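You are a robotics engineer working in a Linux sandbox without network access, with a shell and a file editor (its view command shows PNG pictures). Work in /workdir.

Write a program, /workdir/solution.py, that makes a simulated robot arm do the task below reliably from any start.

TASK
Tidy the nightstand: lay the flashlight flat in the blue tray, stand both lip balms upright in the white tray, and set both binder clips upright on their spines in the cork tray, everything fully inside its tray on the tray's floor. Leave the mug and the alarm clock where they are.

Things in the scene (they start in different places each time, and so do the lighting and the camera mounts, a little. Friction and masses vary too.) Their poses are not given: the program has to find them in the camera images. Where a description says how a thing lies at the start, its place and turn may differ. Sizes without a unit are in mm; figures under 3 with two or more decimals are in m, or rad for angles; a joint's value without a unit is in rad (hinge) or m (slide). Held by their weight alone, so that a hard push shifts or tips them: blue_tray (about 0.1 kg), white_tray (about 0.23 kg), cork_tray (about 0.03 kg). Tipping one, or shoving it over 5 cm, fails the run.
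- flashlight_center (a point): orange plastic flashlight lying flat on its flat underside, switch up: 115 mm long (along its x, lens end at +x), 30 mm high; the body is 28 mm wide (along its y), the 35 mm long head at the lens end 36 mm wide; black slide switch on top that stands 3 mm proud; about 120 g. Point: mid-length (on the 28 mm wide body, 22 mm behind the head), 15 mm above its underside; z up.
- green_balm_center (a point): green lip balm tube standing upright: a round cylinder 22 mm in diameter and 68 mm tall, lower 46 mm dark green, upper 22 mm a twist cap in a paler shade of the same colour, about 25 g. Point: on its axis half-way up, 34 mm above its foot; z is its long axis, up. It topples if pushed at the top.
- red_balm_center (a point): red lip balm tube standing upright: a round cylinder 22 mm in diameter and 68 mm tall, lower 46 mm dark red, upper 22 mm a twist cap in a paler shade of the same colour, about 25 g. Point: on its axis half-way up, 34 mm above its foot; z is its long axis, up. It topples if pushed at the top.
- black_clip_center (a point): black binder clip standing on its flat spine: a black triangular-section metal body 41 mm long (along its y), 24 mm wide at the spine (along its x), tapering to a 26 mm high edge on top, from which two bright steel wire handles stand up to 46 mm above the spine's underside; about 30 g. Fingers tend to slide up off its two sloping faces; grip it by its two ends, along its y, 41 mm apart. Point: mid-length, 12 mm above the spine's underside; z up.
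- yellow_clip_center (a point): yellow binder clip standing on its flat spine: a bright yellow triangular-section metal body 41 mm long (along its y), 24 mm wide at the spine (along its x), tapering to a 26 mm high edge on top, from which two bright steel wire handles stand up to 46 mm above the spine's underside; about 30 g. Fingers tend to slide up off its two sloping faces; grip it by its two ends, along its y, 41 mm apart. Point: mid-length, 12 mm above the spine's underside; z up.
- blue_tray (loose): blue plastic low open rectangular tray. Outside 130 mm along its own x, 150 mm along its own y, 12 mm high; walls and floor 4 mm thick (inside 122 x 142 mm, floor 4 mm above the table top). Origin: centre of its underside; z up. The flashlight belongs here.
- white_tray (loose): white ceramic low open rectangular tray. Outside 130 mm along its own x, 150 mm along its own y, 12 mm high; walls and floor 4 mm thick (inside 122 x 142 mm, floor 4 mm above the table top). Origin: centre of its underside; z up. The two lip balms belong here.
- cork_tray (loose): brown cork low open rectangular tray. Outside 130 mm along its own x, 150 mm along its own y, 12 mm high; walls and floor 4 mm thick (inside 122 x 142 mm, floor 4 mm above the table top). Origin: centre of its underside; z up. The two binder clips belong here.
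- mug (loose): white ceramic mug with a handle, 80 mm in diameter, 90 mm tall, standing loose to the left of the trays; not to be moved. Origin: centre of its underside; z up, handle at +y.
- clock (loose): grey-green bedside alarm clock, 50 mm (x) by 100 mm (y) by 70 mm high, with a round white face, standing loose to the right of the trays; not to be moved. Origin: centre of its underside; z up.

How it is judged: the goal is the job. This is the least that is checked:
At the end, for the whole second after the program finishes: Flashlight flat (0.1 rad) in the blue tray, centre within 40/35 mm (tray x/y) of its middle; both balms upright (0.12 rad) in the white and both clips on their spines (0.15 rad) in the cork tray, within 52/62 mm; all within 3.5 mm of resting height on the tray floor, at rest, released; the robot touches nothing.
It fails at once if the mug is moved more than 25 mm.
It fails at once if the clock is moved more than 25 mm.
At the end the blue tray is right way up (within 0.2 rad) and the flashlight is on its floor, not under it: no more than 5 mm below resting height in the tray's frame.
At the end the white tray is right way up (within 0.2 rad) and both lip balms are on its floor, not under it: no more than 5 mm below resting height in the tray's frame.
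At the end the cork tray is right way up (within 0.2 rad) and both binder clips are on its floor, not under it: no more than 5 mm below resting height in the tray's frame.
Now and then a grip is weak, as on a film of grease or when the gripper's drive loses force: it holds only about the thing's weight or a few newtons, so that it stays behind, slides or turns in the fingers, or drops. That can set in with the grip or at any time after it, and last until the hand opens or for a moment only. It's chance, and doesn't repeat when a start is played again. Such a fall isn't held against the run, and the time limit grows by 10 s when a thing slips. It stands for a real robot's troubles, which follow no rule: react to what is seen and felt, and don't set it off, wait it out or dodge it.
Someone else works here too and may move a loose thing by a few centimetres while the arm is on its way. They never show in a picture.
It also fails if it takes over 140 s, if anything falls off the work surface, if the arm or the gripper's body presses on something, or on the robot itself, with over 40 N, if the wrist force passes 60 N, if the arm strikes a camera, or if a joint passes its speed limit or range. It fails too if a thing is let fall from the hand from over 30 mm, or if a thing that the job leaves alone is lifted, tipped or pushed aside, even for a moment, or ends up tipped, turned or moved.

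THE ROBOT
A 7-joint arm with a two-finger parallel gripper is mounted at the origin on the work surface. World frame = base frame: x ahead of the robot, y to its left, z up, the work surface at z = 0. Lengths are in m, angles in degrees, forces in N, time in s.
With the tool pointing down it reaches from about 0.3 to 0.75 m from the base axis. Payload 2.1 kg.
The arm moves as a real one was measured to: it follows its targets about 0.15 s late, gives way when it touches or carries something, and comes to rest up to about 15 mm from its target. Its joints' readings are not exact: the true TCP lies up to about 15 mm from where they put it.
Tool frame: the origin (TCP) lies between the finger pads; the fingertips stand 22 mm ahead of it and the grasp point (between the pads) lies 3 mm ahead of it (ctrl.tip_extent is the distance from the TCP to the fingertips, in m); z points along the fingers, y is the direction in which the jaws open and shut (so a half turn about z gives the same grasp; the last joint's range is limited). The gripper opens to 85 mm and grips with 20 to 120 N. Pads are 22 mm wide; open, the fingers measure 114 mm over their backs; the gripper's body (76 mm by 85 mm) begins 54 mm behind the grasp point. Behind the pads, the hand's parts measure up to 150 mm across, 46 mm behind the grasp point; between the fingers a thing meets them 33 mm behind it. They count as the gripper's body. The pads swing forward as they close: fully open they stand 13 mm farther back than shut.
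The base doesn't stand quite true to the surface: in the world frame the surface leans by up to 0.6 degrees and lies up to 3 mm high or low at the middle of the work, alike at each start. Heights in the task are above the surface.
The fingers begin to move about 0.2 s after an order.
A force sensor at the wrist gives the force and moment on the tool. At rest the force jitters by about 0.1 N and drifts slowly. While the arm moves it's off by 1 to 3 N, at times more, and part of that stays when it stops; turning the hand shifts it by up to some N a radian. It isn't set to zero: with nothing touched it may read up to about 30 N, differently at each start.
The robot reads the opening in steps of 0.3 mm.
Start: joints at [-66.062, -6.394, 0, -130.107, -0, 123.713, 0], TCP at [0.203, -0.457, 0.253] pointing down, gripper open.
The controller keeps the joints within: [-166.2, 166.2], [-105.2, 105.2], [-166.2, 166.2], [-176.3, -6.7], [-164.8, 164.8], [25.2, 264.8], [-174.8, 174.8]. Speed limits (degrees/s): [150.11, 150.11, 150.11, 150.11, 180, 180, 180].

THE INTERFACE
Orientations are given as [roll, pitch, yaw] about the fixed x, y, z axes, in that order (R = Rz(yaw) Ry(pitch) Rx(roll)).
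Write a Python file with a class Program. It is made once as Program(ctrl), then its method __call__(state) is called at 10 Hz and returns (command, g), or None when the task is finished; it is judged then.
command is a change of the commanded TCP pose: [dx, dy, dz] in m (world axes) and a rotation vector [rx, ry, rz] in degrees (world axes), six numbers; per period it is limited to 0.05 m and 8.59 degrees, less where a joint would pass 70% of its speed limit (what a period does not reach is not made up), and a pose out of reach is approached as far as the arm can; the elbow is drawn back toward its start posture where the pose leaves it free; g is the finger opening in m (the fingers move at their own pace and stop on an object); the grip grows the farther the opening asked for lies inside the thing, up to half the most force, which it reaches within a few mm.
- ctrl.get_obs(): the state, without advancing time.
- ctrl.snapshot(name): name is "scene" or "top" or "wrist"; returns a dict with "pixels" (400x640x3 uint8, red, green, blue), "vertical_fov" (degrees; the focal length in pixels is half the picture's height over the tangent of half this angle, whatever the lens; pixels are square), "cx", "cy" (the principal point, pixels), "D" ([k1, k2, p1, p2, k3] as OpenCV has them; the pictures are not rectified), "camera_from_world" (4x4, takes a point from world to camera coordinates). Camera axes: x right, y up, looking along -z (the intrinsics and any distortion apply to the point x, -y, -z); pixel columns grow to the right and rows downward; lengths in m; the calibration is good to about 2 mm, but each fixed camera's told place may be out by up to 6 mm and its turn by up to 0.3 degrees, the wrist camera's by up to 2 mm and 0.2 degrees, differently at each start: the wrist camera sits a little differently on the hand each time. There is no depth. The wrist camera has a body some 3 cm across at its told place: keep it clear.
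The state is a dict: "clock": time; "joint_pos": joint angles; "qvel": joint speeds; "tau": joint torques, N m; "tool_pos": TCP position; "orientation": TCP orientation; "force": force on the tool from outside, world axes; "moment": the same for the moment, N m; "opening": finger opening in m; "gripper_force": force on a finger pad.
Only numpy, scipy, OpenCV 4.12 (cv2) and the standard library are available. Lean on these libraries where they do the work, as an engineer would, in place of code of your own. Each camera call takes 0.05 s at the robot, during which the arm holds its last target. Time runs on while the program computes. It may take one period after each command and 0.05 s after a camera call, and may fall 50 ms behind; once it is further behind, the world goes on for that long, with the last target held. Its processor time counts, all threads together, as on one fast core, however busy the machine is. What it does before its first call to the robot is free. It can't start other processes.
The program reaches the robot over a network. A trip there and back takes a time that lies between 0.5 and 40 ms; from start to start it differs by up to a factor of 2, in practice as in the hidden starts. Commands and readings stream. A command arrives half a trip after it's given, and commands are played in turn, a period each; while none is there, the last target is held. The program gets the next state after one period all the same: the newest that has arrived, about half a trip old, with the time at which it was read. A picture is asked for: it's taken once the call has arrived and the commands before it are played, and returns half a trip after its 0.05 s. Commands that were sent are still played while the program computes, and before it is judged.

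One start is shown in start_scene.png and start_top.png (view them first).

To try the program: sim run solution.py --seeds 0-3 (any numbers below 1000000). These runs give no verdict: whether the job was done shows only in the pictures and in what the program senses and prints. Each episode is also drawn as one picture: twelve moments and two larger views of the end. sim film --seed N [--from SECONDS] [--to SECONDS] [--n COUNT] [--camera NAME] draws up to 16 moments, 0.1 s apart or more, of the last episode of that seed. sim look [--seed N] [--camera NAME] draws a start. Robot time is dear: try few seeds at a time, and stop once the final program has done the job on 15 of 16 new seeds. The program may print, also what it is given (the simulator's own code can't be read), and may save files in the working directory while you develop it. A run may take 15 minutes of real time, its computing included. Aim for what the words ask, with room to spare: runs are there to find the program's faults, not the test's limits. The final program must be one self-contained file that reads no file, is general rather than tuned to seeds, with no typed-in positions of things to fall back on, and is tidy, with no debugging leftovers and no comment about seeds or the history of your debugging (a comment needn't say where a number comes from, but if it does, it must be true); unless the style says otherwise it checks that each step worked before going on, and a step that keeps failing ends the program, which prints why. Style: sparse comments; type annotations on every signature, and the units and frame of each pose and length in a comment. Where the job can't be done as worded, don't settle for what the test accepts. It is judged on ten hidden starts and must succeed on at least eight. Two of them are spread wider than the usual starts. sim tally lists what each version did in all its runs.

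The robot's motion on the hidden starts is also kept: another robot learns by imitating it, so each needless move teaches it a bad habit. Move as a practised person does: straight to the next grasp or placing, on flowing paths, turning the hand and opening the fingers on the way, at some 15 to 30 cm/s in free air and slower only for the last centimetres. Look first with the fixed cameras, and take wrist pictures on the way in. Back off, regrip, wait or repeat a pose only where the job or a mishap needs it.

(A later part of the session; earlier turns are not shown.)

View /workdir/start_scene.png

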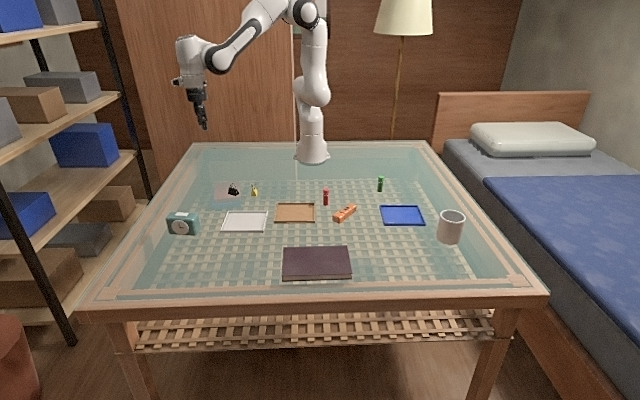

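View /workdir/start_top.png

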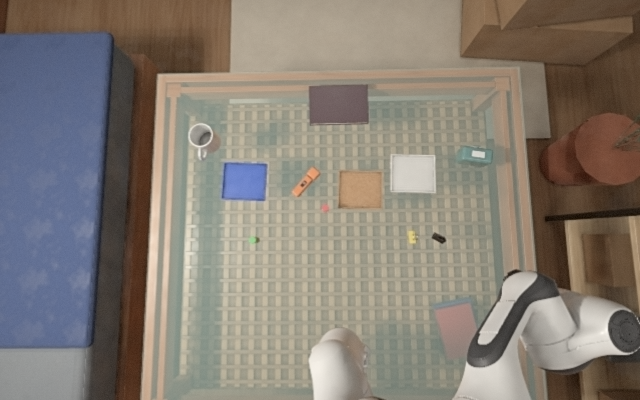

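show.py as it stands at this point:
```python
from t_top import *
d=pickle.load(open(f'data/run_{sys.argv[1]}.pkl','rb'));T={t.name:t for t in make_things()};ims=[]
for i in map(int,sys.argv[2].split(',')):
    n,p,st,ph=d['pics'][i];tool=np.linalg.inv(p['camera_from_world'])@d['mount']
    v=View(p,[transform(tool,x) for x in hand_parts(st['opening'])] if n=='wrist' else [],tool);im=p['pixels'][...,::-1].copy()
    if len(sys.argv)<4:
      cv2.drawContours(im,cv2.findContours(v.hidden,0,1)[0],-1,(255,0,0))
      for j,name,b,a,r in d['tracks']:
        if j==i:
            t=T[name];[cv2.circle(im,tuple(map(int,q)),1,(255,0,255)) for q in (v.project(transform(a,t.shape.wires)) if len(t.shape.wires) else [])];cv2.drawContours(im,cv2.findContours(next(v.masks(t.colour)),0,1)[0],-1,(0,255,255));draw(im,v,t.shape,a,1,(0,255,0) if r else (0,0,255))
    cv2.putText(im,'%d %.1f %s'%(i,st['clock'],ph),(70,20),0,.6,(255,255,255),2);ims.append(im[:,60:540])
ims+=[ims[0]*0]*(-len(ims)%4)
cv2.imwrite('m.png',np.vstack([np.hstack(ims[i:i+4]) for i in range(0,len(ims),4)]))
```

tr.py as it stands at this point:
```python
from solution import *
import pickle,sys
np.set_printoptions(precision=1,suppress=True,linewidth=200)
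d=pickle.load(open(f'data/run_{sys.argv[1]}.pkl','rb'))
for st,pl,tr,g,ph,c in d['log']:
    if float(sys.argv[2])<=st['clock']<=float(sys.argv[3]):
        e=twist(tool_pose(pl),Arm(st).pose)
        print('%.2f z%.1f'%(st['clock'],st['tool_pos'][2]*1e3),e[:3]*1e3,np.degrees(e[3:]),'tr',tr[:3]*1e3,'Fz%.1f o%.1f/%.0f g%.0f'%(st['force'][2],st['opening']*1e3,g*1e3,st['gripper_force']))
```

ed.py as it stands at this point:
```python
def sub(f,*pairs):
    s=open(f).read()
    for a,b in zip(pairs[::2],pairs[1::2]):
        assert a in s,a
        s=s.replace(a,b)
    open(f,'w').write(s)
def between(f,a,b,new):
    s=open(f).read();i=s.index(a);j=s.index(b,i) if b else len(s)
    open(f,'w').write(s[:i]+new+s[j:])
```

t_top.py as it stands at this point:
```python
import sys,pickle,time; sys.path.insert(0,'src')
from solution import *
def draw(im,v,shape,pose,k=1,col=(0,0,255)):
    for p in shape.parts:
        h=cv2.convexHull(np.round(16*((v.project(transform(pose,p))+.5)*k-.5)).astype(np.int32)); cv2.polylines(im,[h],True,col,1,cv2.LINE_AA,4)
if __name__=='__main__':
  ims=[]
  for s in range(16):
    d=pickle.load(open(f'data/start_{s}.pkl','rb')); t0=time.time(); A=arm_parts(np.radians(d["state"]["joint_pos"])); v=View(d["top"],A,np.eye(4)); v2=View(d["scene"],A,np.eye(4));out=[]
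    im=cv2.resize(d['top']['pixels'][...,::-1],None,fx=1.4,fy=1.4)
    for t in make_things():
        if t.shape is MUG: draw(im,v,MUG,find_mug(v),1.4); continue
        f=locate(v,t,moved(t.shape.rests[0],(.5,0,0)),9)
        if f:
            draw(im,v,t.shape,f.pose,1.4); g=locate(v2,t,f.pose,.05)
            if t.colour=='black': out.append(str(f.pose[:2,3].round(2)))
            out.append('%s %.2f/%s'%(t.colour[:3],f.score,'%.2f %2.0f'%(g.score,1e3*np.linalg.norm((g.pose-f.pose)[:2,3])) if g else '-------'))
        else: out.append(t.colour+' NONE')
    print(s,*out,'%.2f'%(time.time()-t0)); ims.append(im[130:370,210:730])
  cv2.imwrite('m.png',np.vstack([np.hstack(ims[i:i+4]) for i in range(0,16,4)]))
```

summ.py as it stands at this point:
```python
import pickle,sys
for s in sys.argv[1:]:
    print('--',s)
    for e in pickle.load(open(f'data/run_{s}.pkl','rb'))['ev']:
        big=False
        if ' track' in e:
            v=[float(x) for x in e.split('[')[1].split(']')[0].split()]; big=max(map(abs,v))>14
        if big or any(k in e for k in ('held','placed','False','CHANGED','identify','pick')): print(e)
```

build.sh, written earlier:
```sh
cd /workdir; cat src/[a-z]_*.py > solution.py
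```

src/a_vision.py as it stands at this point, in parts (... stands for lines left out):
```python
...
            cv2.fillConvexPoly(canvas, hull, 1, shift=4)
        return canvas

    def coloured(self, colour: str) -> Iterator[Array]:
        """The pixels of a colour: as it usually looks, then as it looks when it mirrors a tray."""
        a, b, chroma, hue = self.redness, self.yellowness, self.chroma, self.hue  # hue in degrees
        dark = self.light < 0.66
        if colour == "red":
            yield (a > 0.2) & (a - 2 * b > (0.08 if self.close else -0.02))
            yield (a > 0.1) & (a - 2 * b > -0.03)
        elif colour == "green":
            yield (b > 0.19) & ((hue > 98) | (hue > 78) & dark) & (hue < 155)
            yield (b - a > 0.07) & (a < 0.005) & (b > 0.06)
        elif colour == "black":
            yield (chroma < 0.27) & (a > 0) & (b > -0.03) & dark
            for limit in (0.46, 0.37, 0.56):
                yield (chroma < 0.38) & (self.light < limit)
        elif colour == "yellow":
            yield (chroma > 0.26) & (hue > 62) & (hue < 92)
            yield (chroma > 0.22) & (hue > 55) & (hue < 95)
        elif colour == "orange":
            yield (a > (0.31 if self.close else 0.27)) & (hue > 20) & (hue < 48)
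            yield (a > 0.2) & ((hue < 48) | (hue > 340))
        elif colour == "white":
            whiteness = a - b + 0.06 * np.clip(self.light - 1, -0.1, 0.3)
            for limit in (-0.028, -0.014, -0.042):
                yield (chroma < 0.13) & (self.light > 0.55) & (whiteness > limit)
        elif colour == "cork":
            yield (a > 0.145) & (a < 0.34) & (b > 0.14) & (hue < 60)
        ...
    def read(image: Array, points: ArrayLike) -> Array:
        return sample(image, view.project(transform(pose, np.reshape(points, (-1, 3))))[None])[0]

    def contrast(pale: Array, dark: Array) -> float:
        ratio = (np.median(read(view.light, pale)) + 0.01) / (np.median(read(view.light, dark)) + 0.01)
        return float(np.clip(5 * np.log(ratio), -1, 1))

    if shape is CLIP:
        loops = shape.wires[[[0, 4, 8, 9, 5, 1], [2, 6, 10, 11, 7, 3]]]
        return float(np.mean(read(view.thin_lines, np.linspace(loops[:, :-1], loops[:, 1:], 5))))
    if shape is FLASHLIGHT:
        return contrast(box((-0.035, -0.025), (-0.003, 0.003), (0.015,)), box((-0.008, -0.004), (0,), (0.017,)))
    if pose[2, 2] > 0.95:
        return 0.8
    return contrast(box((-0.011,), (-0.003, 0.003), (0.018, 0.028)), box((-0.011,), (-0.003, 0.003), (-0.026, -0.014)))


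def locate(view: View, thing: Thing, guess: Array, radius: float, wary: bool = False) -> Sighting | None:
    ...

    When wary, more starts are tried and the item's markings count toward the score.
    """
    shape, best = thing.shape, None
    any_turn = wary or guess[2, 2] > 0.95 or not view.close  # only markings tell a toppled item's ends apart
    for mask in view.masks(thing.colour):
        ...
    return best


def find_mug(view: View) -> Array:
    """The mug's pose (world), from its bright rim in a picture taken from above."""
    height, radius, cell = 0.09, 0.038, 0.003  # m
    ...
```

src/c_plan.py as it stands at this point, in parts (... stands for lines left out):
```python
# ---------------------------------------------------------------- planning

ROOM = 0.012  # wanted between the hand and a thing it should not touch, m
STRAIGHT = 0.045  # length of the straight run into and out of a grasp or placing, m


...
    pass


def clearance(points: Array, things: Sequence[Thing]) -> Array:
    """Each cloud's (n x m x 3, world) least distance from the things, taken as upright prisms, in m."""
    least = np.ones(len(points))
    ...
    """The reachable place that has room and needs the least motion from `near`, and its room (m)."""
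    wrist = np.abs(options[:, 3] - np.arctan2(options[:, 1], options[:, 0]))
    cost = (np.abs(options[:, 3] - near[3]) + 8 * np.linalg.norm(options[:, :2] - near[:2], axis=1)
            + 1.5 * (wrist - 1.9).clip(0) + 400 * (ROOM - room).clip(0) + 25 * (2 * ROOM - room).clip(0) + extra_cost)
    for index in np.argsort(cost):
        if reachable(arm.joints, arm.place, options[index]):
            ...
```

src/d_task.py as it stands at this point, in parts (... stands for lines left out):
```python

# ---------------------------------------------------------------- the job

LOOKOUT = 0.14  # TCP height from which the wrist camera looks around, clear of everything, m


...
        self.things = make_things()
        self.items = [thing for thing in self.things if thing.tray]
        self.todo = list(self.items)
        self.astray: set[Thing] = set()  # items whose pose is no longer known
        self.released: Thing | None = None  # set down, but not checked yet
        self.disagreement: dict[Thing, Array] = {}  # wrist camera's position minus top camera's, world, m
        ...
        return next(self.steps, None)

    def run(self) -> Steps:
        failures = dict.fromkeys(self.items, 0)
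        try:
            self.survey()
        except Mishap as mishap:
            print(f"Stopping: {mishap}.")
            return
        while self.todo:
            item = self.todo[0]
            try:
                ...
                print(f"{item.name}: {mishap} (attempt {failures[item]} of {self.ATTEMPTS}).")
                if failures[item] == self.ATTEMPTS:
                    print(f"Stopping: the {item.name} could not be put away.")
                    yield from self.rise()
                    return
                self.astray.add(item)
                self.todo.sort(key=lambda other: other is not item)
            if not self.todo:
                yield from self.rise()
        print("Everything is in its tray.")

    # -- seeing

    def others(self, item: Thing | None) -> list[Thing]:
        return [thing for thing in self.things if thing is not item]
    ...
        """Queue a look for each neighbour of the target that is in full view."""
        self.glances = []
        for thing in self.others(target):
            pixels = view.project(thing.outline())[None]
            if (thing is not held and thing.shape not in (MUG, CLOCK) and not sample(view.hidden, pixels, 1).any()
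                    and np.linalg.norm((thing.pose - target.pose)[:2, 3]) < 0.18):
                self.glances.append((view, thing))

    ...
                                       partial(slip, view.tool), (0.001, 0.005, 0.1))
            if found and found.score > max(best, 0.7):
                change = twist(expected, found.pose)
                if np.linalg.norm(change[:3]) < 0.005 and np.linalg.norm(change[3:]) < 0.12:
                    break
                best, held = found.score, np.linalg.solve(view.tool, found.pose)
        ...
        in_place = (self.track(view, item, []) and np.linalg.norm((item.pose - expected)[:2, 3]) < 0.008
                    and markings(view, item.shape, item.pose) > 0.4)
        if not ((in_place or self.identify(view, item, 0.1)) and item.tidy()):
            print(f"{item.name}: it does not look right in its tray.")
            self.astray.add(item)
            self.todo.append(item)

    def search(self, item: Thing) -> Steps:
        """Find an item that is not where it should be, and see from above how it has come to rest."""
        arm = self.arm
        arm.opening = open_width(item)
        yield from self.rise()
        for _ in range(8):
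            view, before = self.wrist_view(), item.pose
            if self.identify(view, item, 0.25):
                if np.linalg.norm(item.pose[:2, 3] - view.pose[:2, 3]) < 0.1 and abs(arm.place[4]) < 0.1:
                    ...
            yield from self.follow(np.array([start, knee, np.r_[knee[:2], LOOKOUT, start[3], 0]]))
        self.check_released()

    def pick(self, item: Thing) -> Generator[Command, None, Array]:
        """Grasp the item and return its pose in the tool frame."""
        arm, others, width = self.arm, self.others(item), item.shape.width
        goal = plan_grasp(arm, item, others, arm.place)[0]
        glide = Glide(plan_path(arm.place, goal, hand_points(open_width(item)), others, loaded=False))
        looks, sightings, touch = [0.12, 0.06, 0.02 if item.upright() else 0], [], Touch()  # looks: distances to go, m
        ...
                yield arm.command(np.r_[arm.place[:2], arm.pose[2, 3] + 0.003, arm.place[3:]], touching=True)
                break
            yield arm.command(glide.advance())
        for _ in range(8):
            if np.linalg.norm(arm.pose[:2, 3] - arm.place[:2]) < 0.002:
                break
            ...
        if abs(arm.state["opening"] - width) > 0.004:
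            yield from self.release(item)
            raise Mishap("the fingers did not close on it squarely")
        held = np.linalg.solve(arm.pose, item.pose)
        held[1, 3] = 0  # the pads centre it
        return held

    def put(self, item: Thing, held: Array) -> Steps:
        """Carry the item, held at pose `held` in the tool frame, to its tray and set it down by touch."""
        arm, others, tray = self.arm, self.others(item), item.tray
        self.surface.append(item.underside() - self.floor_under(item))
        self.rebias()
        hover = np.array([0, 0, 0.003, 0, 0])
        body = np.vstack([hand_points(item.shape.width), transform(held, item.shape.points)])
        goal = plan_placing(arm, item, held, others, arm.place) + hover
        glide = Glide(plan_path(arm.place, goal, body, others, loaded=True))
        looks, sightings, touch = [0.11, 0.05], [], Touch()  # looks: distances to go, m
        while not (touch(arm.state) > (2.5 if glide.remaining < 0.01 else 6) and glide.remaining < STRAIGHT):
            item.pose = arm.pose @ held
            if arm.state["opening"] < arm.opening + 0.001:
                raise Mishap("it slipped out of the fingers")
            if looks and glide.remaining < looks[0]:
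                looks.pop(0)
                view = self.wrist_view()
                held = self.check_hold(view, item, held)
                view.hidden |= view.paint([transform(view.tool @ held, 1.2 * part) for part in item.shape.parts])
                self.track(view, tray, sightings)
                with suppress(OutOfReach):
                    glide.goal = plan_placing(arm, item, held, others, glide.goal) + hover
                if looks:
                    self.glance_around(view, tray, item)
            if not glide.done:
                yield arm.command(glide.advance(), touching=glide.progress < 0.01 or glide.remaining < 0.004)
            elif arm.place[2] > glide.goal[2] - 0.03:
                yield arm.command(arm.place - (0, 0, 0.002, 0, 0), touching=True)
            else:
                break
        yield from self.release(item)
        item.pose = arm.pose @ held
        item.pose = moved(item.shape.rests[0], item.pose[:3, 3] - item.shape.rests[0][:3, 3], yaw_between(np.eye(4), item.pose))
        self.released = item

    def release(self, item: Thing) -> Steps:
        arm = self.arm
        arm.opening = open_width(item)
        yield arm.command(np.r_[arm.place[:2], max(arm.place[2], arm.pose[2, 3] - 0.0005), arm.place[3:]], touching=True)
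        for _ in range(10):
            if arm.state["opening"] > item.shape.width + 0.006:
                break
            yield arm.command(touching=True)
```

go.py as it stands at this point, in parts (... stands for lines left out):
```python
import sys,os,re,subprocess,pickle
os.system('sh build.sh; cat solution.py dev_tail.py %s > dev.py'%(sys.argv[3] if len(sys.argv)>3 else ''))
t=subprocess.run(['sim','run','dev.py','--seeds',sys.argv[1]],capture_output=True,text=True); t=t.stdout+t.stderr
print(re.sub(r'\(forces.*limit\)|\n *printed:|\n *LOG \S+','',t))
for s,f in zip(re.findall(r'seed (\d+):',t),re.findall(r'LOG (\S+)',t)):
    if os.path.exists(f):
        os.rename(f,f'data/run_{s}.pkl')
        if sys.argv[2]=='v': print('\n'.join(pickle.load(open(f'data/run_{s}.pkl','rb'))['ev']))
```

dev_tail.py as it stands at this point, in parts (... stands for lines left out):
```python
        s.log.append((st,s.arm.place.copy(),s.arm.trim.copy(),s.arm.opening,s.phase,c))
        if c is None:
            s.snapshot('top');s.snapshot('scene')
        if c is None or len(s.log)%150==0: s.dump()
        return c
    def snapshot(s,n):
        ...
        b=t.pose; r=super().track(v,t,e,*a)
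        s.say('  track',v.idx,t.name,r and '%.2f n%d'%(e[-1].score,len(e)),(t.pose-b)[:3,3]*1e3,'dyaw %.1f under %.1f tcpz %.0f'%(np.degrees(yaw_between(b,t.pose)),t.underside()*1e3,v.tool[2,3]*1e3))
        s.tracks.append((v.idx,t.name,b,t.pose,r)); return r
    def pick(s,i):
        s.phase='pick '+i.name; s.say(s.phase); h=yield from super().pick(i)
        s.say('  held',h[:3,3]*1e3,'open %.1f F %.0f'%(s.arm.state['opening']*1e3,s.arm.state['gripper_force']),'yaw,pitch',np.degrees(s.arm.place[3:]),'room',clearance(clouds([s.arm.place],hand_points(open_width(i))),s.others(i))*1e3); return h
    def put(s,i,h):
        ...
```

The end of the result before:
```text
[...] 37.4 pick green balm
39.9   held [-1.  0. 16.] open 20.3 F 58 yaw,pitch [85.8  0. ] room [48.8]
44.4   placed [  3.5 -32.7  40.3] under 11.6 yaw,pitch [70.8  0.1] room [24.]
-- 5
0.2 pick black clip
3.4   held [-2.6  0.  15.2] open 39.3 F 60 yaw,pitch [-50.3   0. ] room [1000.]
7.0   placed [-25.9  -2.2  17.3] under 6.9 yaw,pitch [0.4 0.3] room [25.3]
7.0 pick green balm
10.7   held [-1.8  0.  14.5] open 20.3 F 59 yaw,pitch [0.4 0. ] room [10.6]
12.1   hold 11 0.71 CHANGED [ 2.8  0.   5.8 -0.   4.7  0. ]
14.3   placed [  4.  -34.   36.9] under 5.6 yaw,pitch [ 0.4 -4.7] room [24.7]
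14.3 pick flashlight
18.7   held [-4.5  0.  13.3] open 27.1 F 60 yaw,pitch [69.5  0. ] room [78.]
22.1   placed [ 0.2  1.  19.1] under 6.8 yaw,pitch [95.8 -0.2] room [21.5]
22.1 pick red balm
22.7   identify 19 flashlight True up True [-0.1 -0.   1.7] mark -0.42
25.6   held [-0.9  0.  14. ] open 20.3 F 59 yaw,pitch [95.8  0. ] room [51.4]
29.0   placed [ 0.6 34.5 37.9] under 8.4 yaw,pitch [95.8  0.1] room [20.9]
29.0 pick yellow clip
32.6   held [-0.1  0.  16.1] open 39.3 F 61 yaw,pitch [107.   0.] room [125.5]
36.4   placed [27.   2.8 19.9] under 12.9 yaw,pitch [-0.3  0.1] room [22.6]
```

```bash
cd /workdir; python3 show.py 2 11,14,15,16,29,30,34,37; cp m.png a.png; python3 show.py 4 26,29,30,31; cp m.png b.png; python3 show.py 5 11,14,16,19; python3 -c "
import cv2,numpy as np
cv2.imwrite('m.png',np.vstack([cv2.imread(x+'.png') for x in 'abm']))"; python3 tr.py 4 31.6 33.4
```

View /workdir/m.png

```text
31.63 z48.8 [-0.1  0.3  0.1] [ 0.1 -0.1  0. ] tr [ 3.5  1.  -1.8] Fz-1.5 o48.1/14 g0
31.73 z48.7 [ 0.5  0.6 -0. ] [ 0.1 -0.1  0. ] tr [ 3.2  0.8 -1.8] Fz-1.9 o41.0/14 g0
31.83 z48.9 [0.9 0.7 0.2] [ 0.1 -0.1  0. ] tr [ 3.2  0.8 -1.8] Fz-1.7 o26.1/14 g0
31.93 z49.2 [1.3 1.  0.5] [ 0.1 -0.2  0. ] tr [ 3.2  0.8 -1.8] Fz-1.6 o20.3/14 g59
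32.03 z49.1 [ 1.3  0.9 -5.6] [ 0.1 -0.2  0. ] tr [ 3.2  0.8 -1.8] Fz-0.9 o20.3/14 g59
32.13 z49.1 [  1.3   0.9 -17.6] [ 0.1 -0.2  0. ] tr [ 2.7  0.5 -2. ] Fz-1.9 o21.0/14 g31
32.23 z49.1 [  1.3   0.9 -35.6] [ 0.1 -0.2  0. ] tr [ 2.4  0.3 -2. ] Fz-1.9 o22.0/14 g1
32.33 z50.2 [  2.6   2.5 -58.4] [ 0.1 -0.3  0.4] tr [ 1.7 -0.  -1.5] Fz-2.7 o22.0/14 g1
32.43 z56.6 [  5.6  11.8 -77.4] [ 0.1 -0.5  0.8] tr [ 0.3 -0.6 -1. ] Fz-3.5 o22.0/14 g1
32.53 z72.8 [  9.9  29.9 -81.2] [ 0.1 -0.6  1.3] tr [-1.7 -1.1 -0.7] Fz-4.2 o21.7/14 g0
32.63 z98.6 [ 14.1  51.6 -67.9] [-0.2 -0.7  1.7] tr [-2.9 -1.2 -0.5] Fz-1.8 o21.0/14 g0
32.73 z128.3 [ 13.7  42.7 -38.2] [-0.6 -0.6  1.2] tr [-3.1 -1.1 -0.6] Fz-0.9 o13.9/48 g0
33.22 z164.4 [-6.7  1.9 -0.9] [-0.9  0.9  0.6] tr [-1.1 -0.3  0.3] Fz-2.3 o13.9/48 g0
```

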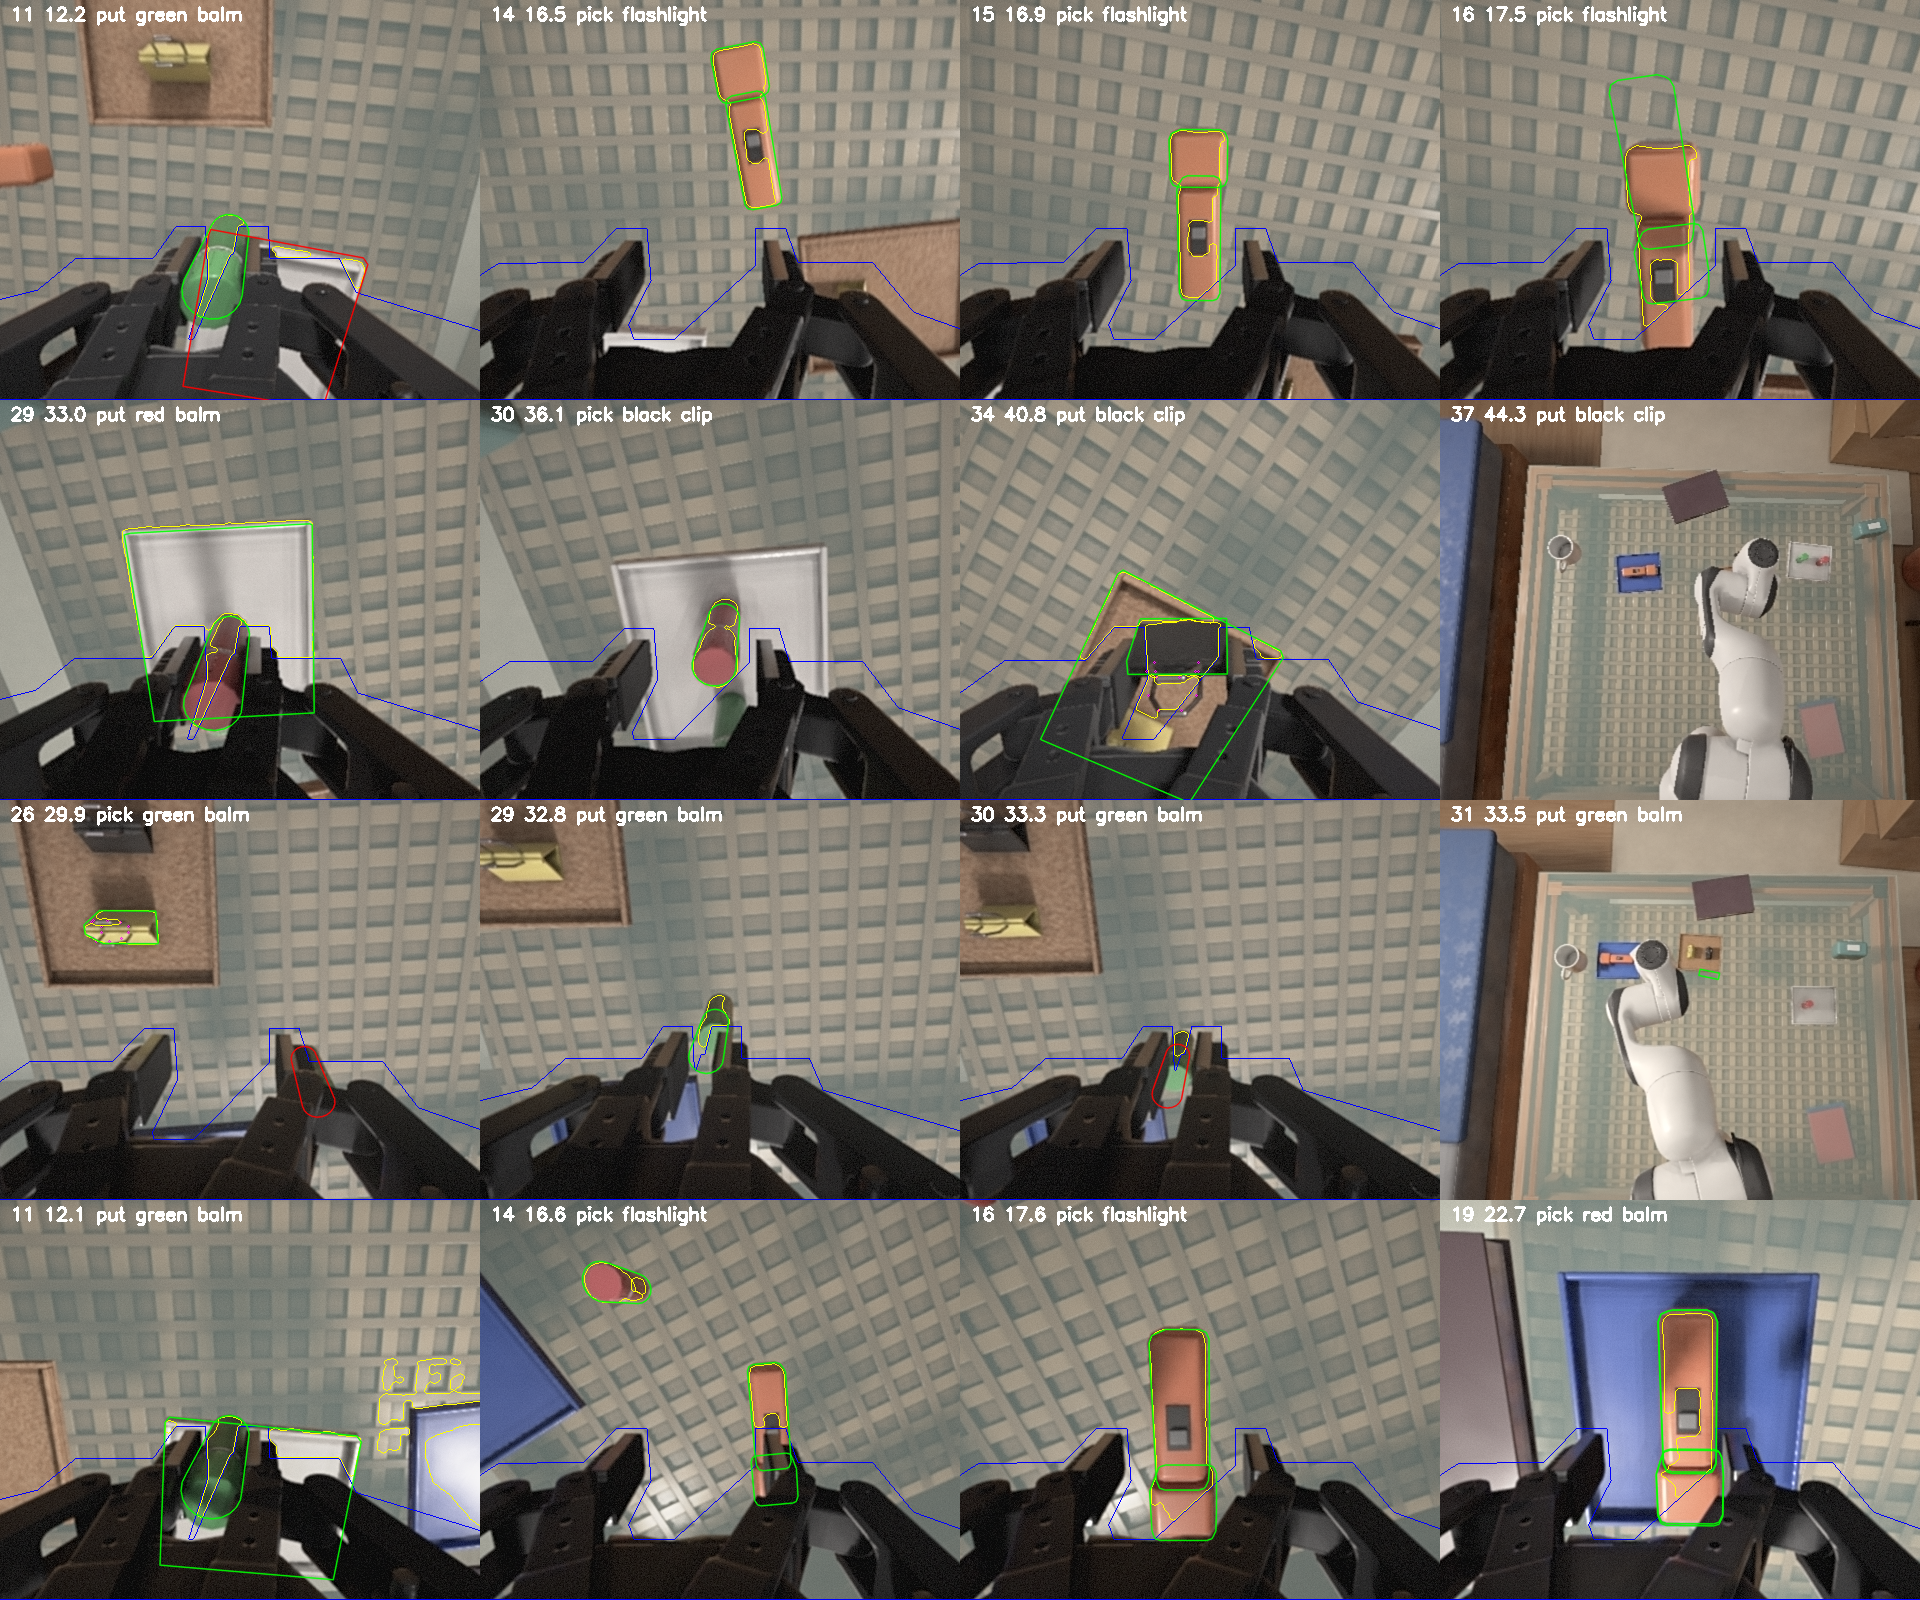

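```bash
cd /workdir; python3 - <<'E'
from ed import *
f='src/a_vision.py'
between(f,'        if colour == "red":','        elif colour == "white"','''        if colour == "red":
            yield (a > 0.2) & (a - 2 * b > (0.08 if self.close else -0.02))
            if self.close:
                yield (a > 0.1) & (a - 2 * b > -0.03)
        elif colour == "green":
            yield (b > 0.19) & ((hue > 98) | (hue > 78) & dark) & (hue < 155)
            if self.close:
                yield (b - a > 0.07) & (a < 0.005) & (b > 0.06)
        elif colour == "yellow":
            yield (chroma > 0.26) & (hue > 62) & (hue < 92)
            yield (chroma > 0.22) & (hue > 55) & (hue < 95)
        elif colour == "black":
            yield (chroma < 0.27) & (a > 0) & (b > -0.03) & dark
            for limit in (0.46, 0.37, 0.56):
                yield (chroma < 0.38) & (self.light < limit)
        elif colour == "orange":
            if self.close:
                yield (a > 0.21) & ((hue < 48) | (hue > 340))
            yield (a > (0.31 if self.close else 0.27)) & (hue > 20) & (hue < 48)
''')
sub(f,'''as it usually looks, then as it looks when it mirrors a tray.''','''as it usually looks, then as it may in other light or mirroring a tray.''')
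between(f,'    shape, best = thing.shape, None','def find_mug','''    shape, best, best_merit = thing.shape, None, 0.0
    any_turn = wary or guess[2, 2] > 0.95 or not view.close  # only markings tell a toppled item's ends apart
    for mask in view.masks(thing.colour):
        starts = [(overlap(view, mask, shape, pose) + 0.1 * (pose is guess), pose)
                  for pose in (guess, *blob_poses(view, mask, shape, guess, radius))
                  if any_turn or abs(yaw_between(guess, pose)) < 0.8]
        for score, start in sorted(starts, key=lambda pair: -pair[0])[:4 if wary else 2]:
            found = fit(view, mask, shape, start) if score > 0.2 else None
            if not found or found.score < (0.62 if view.close else 0.33):
                continue
            if wary:
                found = found._replace(score=found.score + 0.3 * (markings(view, shape, found.pose) - 0.8))
            merit = found.score + 0.08 * (np.linalg.norm((found.pose - guess)[:2, 3]) < 0.008)
            if merit > best_merit:
                best, best_merit = found, merit
            if best_merit > 0.87 and not wary:
                break
        if best_merit > (0.8 if view.close else 0.45):
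            break
    return best


''')
sub(f,'''        return contrast(box((-0.035, -0.025), (-0.003, 0.003), (0.015,)), box((-0.008, -0.004), (0,), (0.017,)))''','''        return float(np.mean(read(view.redness, box((-0.004, 0, 0.004), (0,), (0.017,))) < 0.2))  # the switch''')
between(f,'    def contrast(','    if shape is CLIP','')
sub(f,'''    return contrast(box((-0.011,), (-0.003, 0.003), (0.018, 0.028)), box((-0.011,), (-0.003, 0.003), (-0.026, -0.014)))
''','''    cap, body = (np.median(read(view.light, box((-0.011,), (-0.005, 0, 0.005), (0.016 * end, 0.027 * end))))
                 for end in (1, -1))
    return float(np.clip(5 * np.log((cap + 0.01) / (body + 0.01)), -1, 1))
''')
sub('src/c_plan.py','STRAIGHT = 0.045','STRAIGHT = 0.048','''            + 1.5 * (wrist - 1.9).clip(0) + 400''','''            + 0.25 * wrist + 2 * (wrist - 1.7).clip(0)
            + 400''')
f='src/d_task.py'
sub(f,'< 0.005 and np.linalg.norm(change[3:]) < 0.12','< 0.013 and np.linalg.norm(change[3:]) < 0.17')
between(f,'        while self.todo:','    # -- seeing','''        regrip = None
        while self.todo:
            item = regrip or self.todo[0]
            try:
                if item in self.astray:
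                    yield from self.search(item)
                elif not regrip:
                    item = self.next_item()
                if regrip or not item.tidy():
                    if not regrip:
                        yield from self.approach(item)
                    held = yield from self.grip(item)
                    yield from self.put(item, held)
                self.todo.remove(item)
                regrip = None
            except Mishap as mishap:
                regrip = item if isinstance(mishap, WeakGrip) else None
                self.doubt(item, str(mishap), pose_known=item is regrip)
                self.todo.sort(key=lambda other: other is not item)
            if not self.todo:
                yield from self.rise()
                self.final_look()
            for item, count in self.failures.items():
                if count >= self.ATTEMPTS:
                    print(f"Stopping: the {item.name} could not be put away.")
                    yield from self.rise()
                    return
        print("Everything is in its tray.")

    def doubt(self, item: Thing, reason: str, pose_known: bool = False) -> None:
        self.failures[item] += 1
        print(f"{item.name}: {reason} (try {self.failures[item]} of {self.ATTEMPTS}).")
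        if not pose_known:
            self.astray.add(item)
        if item not in self.todo:
            self.todo.append(item)

''')
sub(f,'''        failures = dict.fromkeys(self.items, 0)
''','','''        self.astray: set''','''        self.failures = dict.fromkeys(self.items, 0)
        self.unconfirmed = list(self.items)  # not yet seen in their trays by the fixed cameras
        self.astray: set''','''            print(f"{item.name}: it does not look right in its tray.")
            self.astray.add(item)
            self.todo.append(item)
''','''            self.doubt(item, "it does not look right in its tray")

    def final_look(self) -> None:
        """Check once with the fixed cameras that nothing has been upset since it was set down."""
        views = [self.fixed_view(name) for name in ("top", "scene") if self.unconfirmed]
        while self.unconfirmed:
            item = self.unconfirmed.pop()
            expected = moved(item.pose, -self.bias)
            clear = [view for view in views if view.shows(transform(expected, 1.5 * item.shape.points))]
            if clear and item not in self.todo and not any(stands_at(view, item, expected) for view in views):
                self.doubt(item, "it no longer shows where it was set down")
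''','''        yield from self.rise()
        for _ in range(8):
''','''        yield from self.rise()
        for _ in range(8):
            if arm.state["opening"] < arm.opening - 0.005:
                yield arm.command()
        for _ in range(8):
''','''            pixels = view.project(thing.outline())[None]
            if (thing is not held and thing.shape not in (MUG, CLOCK) and not sample(view.hidden, pixels, 1).any()
                    and np.linalg.norm((thing.pose - target.pose)[:2, 3]) < 0.18):''','''            if (thing is not held and thing.shape not in (MUG, CLOCK)
                    and np.linalg.norm((thing.pose - target.pose)[:2, 3]) < 0.18 and view.shows(thing.outline())):''',
'''    def pick(self, item: Thing) -> Generator[Command, None, Array]:
        """Grasp the item and return its pose in the tool frame."""
        arm, others, width = self.arm, self.others(item), item.shape.width
''','''    def approach(self, item: Thing) -> Steps:
        """Bring the open fingers around the item, steering by wrist pictures on the way in."""
        arm, others = self.arm, self.others(item)
''','''        for _ in range(8):
            if np.linalg.norm(arm.pose[:2, 3] - arm.place[:2]) < 0.002:''','''
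    def grip(self, item: Thing) -> Generator[Command, None, Array]:
        """Close on the item and return its pose in the tool frame."""
        arm, width = self.arm, item.shape.width
        for _ in range(8):
            if np.linalg.norm(arm.pose[:2, 3] - arm.place[:2]) < 0.002:''','''        held = np.linalg.solve(arm.pose, item.pose)
''','''        if arm.state["gripper_force"] < FIRM_GRIP:
            yield from self.release(item)
            raise WeakGrip("the grip was weak")
        held = np.linalg.solve(arm.pose, item.pose)
''','LOOKOUT = 0.14','FIRM_GRIP = 10.0  # least pad force, N\nLOOKOUT = 0.14')
between(f,'    def put(','    def release','''    def put(self, item: Thing, held: Array) -> Steps:
        """Carry the item, held at pose `held` in the tool frame, to its tray and set it down by touch."""
        arm, others, tray, start = self.arm, self.others(item), item.tray, self.arm.place
        self.surface.append(item.underside() - self.floor_under(item))
        hover = np.array([0, 0, 0.004, 0, 0])  # the last bit is felt for
        body = np.vstack([hand_points(item.shape.width), transform(held, item.shape.points)])
        origin = item.pose
        self.rebias()
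        goal = plan_placing(arm, item, held, others, start) + hover
        glide = Glide(plan_path(start, goal, body, others, loaded=True))
        looks, sightings, touch = [0.11, 0.05], [], Touch()  # looks: distances to go, m
        while not (touch(arm.state) > (2.5 if glide.remaining < 0.012 else 6) and glide.remaining < STRAIGHT):
            item.pose = arm.pose @ held
            if arm.state["opening"] < arm.opening + 0.001:
                raise Mishap("it slipped out of the fingers")
            if arm.state["gripper_force"] < FIRM_GRIP and glide.progress < STRAIGHT:
                item.pose = origin
                yield from self.put_back(item, start)
                raise WeakGrip("the grip went weak")
            if looks and glide.remaining < looks[0]:
                distance = looks.pop(0)
                view = self.wrist_view()
                held = self.check_hold(view, item, held)
                view.hidden |= view.paint([transform(view.tool @ held, 1.2 * part) for part in item.shape.parts])
                if not self.track(view, tray, sightings) and not looks and distance > 0.04:
                    looks.append(0.035)  # once more, from straight above
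                with suppress(OutOfReach):
                    glide.goal = plan_placing(arm, item, held, others, glide.goal) + hover
                if distance > 0.1:
                    self.glance_around(view, tray, item)
            if not glide.done:
                yield arm.command(glide.advance(), touching=glide.progress < 0.01 or glide.remaining < 0.004)
            elif arm.place[2] > glide.goal[2] - 0.035:
                yield arm.command(arm.place - (0, 0, 0.002, 0, 0), touching=True)
            else:
                yield from self.release(item)
                raise Mishap("the tray's floor was not felt")
        landed, rest = arm.pose @ held, item.shape.rests[0]
        item.pose = moved(rest, (landed - rest)[:3, 3], yaw_between(rest, landed))
        yield from self.release(item)
        self.released = item

    def put_back(self, item: Thing, place: Array) -> Steps:
        arm, touch = self.arm, Touch()
        for step in np.linspace(arm.place, place, 3)[[1, 2, 2, 2, 2]]:
            if touch(arm.state) > 8:
                break
            yield arm.command(step, touching=True)
        yield from self.release(item)

''')
sub('src/c_plan.py','''def clearance(''','''class WeakGrip(Mishap):
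    """The item has been let go where it stood, and is still between the fingers."""


def clearance(''')
sub('src/a_vision.py','''    def coloured(''','''    def shows(self, points: Array) -> bool:
        return not sample(self.hidden, self.project(points)[None], 1).any()

    def coloured(''','''def find_mug''','''def stands_at(view: View, item: Thing, pose: Array) -> bool:
    """Whether a fixed camera shows the item near the pose (world), and not plainly toppled."""
    found = locate(view, item, pose, 0.04)
    if not found:
        return False
    toppled = item.shape is BALM and locate(view, item, moved(BALM.rests[1], (*pose[:2, 3], TRAY_FLOOR)), 0.08)
    return not toppled or toppled.score < found.score + 0.1


def find_mug''')
sub('dev_tail.py','''    def pick(s,i):
        s.phase='pick '+i.name; s.say(s.phase); h=yield from super().pick(i)''','''    def approach(s,i):
        s.phase='pick '+i.name; s.say(s.phase); yield from super().approach(i)
    def grip(s,i):
        h=yield from super().grip(i)''','len(s.log)%150==0',"(st['clock']>60 and len(s.log)%100==0)")
E
sh build.sh; cat > t_fin.py <<'E'
from t_top import *
for s in sys.argv[1:]:
    d=pickle.load(open(f'data/run_{s}.pkl','rb'));out=[]
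    V=[View(p,arm_parts(np.radians(st['joint_pos'])),np.eye(4)) for n,p,st,_ in d['pics'][-2:]]
    for t in make_things()[5:]:
        P=d['final'][t.name]
        for v in V:
            f=locate(v,t,P,.04); l=t.shape is BALM and locate(v,t,moved(BALM.rests[1],(*P[:2,3],.004)),.08)
            out.append((t.colour[:3] if v is V[0] else '')+(' %.2f'%f.score if f else ' ----')+('/%.2f'%l.score if l else '')+('' if v.shows(transform(P,1.5*t.shape.points)) else 'h'))
    t=np.array([l[0]['clock'] for l in d['log']]);print(s,*out,'gaps',np.sort(np.diff(t))[::-1][:10].round(2))
E
python3 t_fin.py 1 2 3 4 5; python3 go.py 6-10 q; python3 summ.py 6 7 8 9 10
```

```text
1 ora 0.45  0.47 gre ----  0.80/0.64 red ----h  0.87/0.65 bla ----  ---- yel 0.81  0.83 gaps [0.49 0.27 0.27 0.23 0.23 0.18 0.18 0.18 0.18 0.18]
2 ora 0.51  0.42 gre 0.62/0.38  0.77/0.67 red 0.87/0.58  0.89/0.72 bla ----h  ---- yel ----h  0.77 gaps [0.48 0.28 0.27 0.27 0.26 0.26 0.26 0.25 0.25 0.25]
3 ora 0.42  0.41 gre ----h  0.80/0.73 red ----h  0.88/0.70 bla ----  0.43 yel 0.82  0.75 gaps [0.48 0.3  0.28 0.27 0.27 0.26 0.24 0.24 0.24 0.24]
4 ora 0.36  ---- gre ----h  0.76/0.63 red ----  0.74/0.52 bla 0.64  0.40 yel 0.83  0.82 gaps [0.57 0.48 0.47 0.42 0.35 0.32 0.28 0.28 0.28 0.27]
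5 ora 0.35  0.39 gre 0.51  0.77/0.71 red 0.57  0.83/0.77 bla ----h  0.47 yel ----h  0.81 gaps [0.48 0.34 0.3  0.29 0.27 0.27 0.26 0.26 0.26 0.26]
seed 6: ran (39.27 s, 0.97 s of it while the program computed)
  peaks : {'wrist_N': 8.39, 'joint_speed': 0.46}
    Everything is in its tray.
seed 7: ran (39.8 s, 1.22 s of it while the program computed)
  peaks : {'wrist_N': 7.93, 'joint_speed': 0.51}
    Everything is in its tray.
seed 8: ran (37.88 s, 0.8 s of it while the program computed)
  peaks : {'wrist_N': 9.57, 'joint_speed': 0.43}; upsets: ['flashlight was moved 16 mm at 21.7 s']
    Everything is in its tray.
seed 9: ran (43.58 s, 1.76 s of it while the program computed)
  peaks : {'wrist_N': 9.26, 'joint_speed': 0.48}; upsets: ['flashlight was moved 22 mm at 16.2 s']
    black clip: it no longer shows where it was set down (try 1 of 5).
    Everything is in its tray.
seed 10: ran (38.39 s, 1.13 s of it while the program computed)
  peaks : {'wrist_N': 9.48, 'joint_speed': 0.44}
    Everything is in its tray.
seed 6 drawn, picture: /workdir/pics/film_31_6.png
seed 7 drawn, picture: /workdir/pics/film_31_7.png
seed 8 drawn, picture: /workdir/pics/film_31_8.png
seed 9 drawn, picture: /workdir/pics/film_31_9.png
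seed 10 drawn, picture: /workdir/pics/film_31_10.png
5 run

-- 6
0.2 pick yellow clip
3.9   held [-1.5  0.  15.7] open 39.3 F 61 yaw,pitch [16.4  0. ] room [46.]
9.0   placed [-24.3  -2.1  14.1] under 3.5 yaw,pitch [6.5 0. ] room [22.9]
9.0 pick black clip
12.4   held [-1.7  0.  16.2] open 39.0 F 60 yaw,pitch [60.8  0. ] room [56.8]
15.6   placed [23.5 -1.8 21.3] under 8.8 yaw,pitch [5.8 0.1] room [22.1]
15.6 pick flashlight
19.0   held [-0.   0.  13.4] open 27.1 F 60 yaw,pitch [50.2  0. ] room [50.4]
22.9   placed [ 0.2  1.1 19. ] under 10.1 yaw,pitch [91.6  0.2] room [21.2]
22.9 pick red balm
26.1   held [ 0.9  0.  14.5] open 20.3 F 59 yaw,pitch [91.6  0. ] room [70.6]
29.5   placed [ 2.7 32.8 37.9] under 11.6 yaw,pitch [91.6 -0.4] room [24.7]
29.5 pick green balm
32.9   held [ 0.1  0.  15.2] open 20.3 F 59 yaw,pitch [76.6  0. ] room [89.8]
36.2   placed [  2.1 -34.3  41.3] under 14.8 yaw,pitch [76.6  0. ] room [24.4]
-- 7
0.1 pick yellow clip
3.9   held [-0.9  0.  16.4] open 39.3 F 61 yaw,pitch [18.6  0. ] room [37.]
5.2   track 5 cork tray False [0. 0. 0.] dyaw 0.0 under 3.1 tcpz 116
7.0   placed [-27.   -1.1  17.9] under 9.0 yaw,pitch [-2.3 -0. ] room [24.8]
7.0 pick flashlight
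10.1   held [ 0.5  0.  13.8] open 27.1 F 60 yaw,pitch [-41.4   0. ] room [50.8]
13.3   placed [-0.8 -0.4 18.4] under 7.2 yaw,pitch [-88.4   0.2] room [21.]
13.3 pick green balm
16.2   held [ 0.9  0.  15. ] open 20.3 F 59 yaw,pitch [-88.4   0. ] room [18.7]
17.5   track 18 white tray 0.78 n1 [ 22.1 -23.1  -0.3] dyaw -2.0 under 3.8 tcpz 128
19.5   placed [  1.3 -32.5  38.8] under 8.6 yaw,pitch [-73.4  -0.2] room [21.7]
19.5 pick red balm
23.3   held [-3.8  0.  15. ] open 20.3 F 59 yaw,pitch [16.6  0. ] room [13.5]
24.3   track 23 white tray False [0. 0. 0.] dyaw 0.0 under 3.6 tcpz 141
24.9   hold 24 0.71 CHANGED [ 4.9 -0.  19.3  0.  10.5 -0. ]
24.9   track 24 white tray False [0. 0. 0.] dyaw 0.0 under 3.6 tcpz 117
28.6   placed [-0.4 32.5 16.4] under -14.8 yaw,pitch [ 16.6 -10. ] room [16.4]
28.6 pick black clip
29.2   identify 26 red balm True up True [-3.5  2.  21.8] mark 0.80
32.2   held [-0.6  0.  16.1] open 39.3 F 61 yaw,pitch [-46.9   0. ] room [19.8]
36.6   placed [27.3  2.1 18.5] under 10.2 yaw,pitch [-3.7  0. ] room [20.7]
-- 8
0.1 pick green balm
3.4   held [-1.5  0.  15.5] open 20.3 F 59 yaw,pitch [-66.1   0. ] room [30.2]
6.4   placed [ 0.6 32.4 37.4] under 8.7 yaw,pitch [-66.1   0.2] room [20.8]
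6.4 pick yellow clip
9.8   held [-1.   0.  20.4] open 39.0 F 61 yaw,pitch [-83.8 -17.2] room [9.1]
13.7   placed [  1.1 -30.3  20. ] under 5.3 yaw,pitch [-94.7 -17. ] room [15.4]
13.7 pick black clip
17.1   held [-1.5  0.  16.7] open 39.3 F 61 yaw,pitch [-38.   0.] room [31.9]
20.5   placed [-0.8 29.3 21.1] under 7.2 yaw,pitch [-95.2   0.1] room [15.5]
20.5 pick flashlight
22.1   track 20 flashlight 0.93 n1 [16.8 15.4  0. ] dyaw 1.4 under 2.3 tcpz 126
24.2   held [ 1.6  0.  13.4] open 27.1 F 60 yaw,pitch [-18.5   0. ] room [1000.]
28.3   placed [ 0.9  1.9 19.7] under 9.0 yaw,pitch [-90.6   0.2] room [21.9]
28.3 pick red balm
31.2   held [-0.2  0.  16. ] open 20.3 F 59 yaw,pitch [-90.6   0. ] room [17.6]
34.9   placed [  2.2 -32.9  40.2] under 12.1 yaw,pitch [-90.6   0. ] room [24.5]
-- 9
0.1 pick green balm
3.9   held [-1.8  0.  14.5] open 20.3 F 59 yaw,pitch [-66.1   0. ] room [113.1]
6.9   placed [  0.5 -33.1  40.3] under 8.2 yaw,pitch [-66.1   0.2] room [22.7]
6.9 pick red balm
10.4   held [ 0.   0.  15.3] open 20.3 F 59 yaw,pitch [-66.1   0. ] room [19.6]
11.7   hold 11 0.77 CHANGED [ 1.5 -0.  13.3 -0.   6.8 -0. ]
14.3   placed [ 1.6 34.2 27.2] under -3.9 yaw,pitch [-66.1  -6.7] room [23.8]
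14.3 pick flashlight
16.6   track 14 flashlight 0.97 n1 [-30.6 -17.4   0. ] dyaw 4.0 under 3.7 tcpz 148
18.7   held [ 2.1  0.  14.3] open 26.8 F 61 yaw,pitch [4. 0.] room [50.9]
23.7   placed [ 1.  -0.8 16.2] under 4.3 yaw,pitch [96.6  0.2] room [19.4]
23.7 pick yellow clip
27.0   held [-2.7  0.  15.7] open 39.3 F 60 yaw,pitch [75.4  0. ] room [47.9]
31.6   placed [-24.2   2.6  20.6] under 13.0 yaw,pitch [4.9 0.1] room [25.4]
31.6 pick black clip
35.4   held [-1.2  0.  15.2] open 39.3 F 61 yaw,pitch [-60.5   0. ] room [9.3]
39.2   placed [25.7  1.3 19. ] under 12.0 yaw,pitch [4.6 0.3] room [20.]
41.3   identify 34 black clip True up True [ 1.6 -0.5 -5.5] mark 0.80
41.8   identify 35 black clip True up True [ 0. -0.  0.] mark 0.81
-- 10
0.1 pick black clip
3.6   held [-1.8  0.  16.4] open 39.3 F 61 yaw,pitch [-8.2  0. ] room [21.]
7.2   placed [-25.1  -1.   18.7] under 5.0 yaw,pitch [2.1 0.1] room [25.4]
7.2 pick flashlight
10.4   held [-5.6  0.  12.9] open 27.1 F 60 yaw,pitch [26.7  0. ] room [33.4]
14.6   placed [-1.3  1.8 21.8] under 12.5 yaw,pitch [88.6  0.2] room [22.]
14.6 pick yellow clip
15.1   identify 13 flashlight True up True [ 0.9  0.1 -6.5] mark 0.67
19.0   held [-2.   0.  16.5] open 39.3 F 61 yaw,pitch [-46.1   0. ] room [67.8]
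22.3   placed [26.1 -1.1 19.6] under 5.7 yaw,pitch [2.  0.1] room [21.8]
22.3 pick red balm
25.8   held [-1.6  0.  15.4] open 20.3 F 59 yaw,pitch [2. 0.] room [30.5]
28.6   placed [  0.9 -32.3  38. ] under 3.2 yaw,pitch [2.  0.2] room [21.2]
28.6 pick green balm
31.8   held [-2.   0.  15.5] open 20.3 F 59 yaw,pitch [2. 0.] room [96.1]
35.3   placed [ 0.3 33.6 37. ] under 4.0 yaw,pitch [77.   0.1] room [14.4]
```

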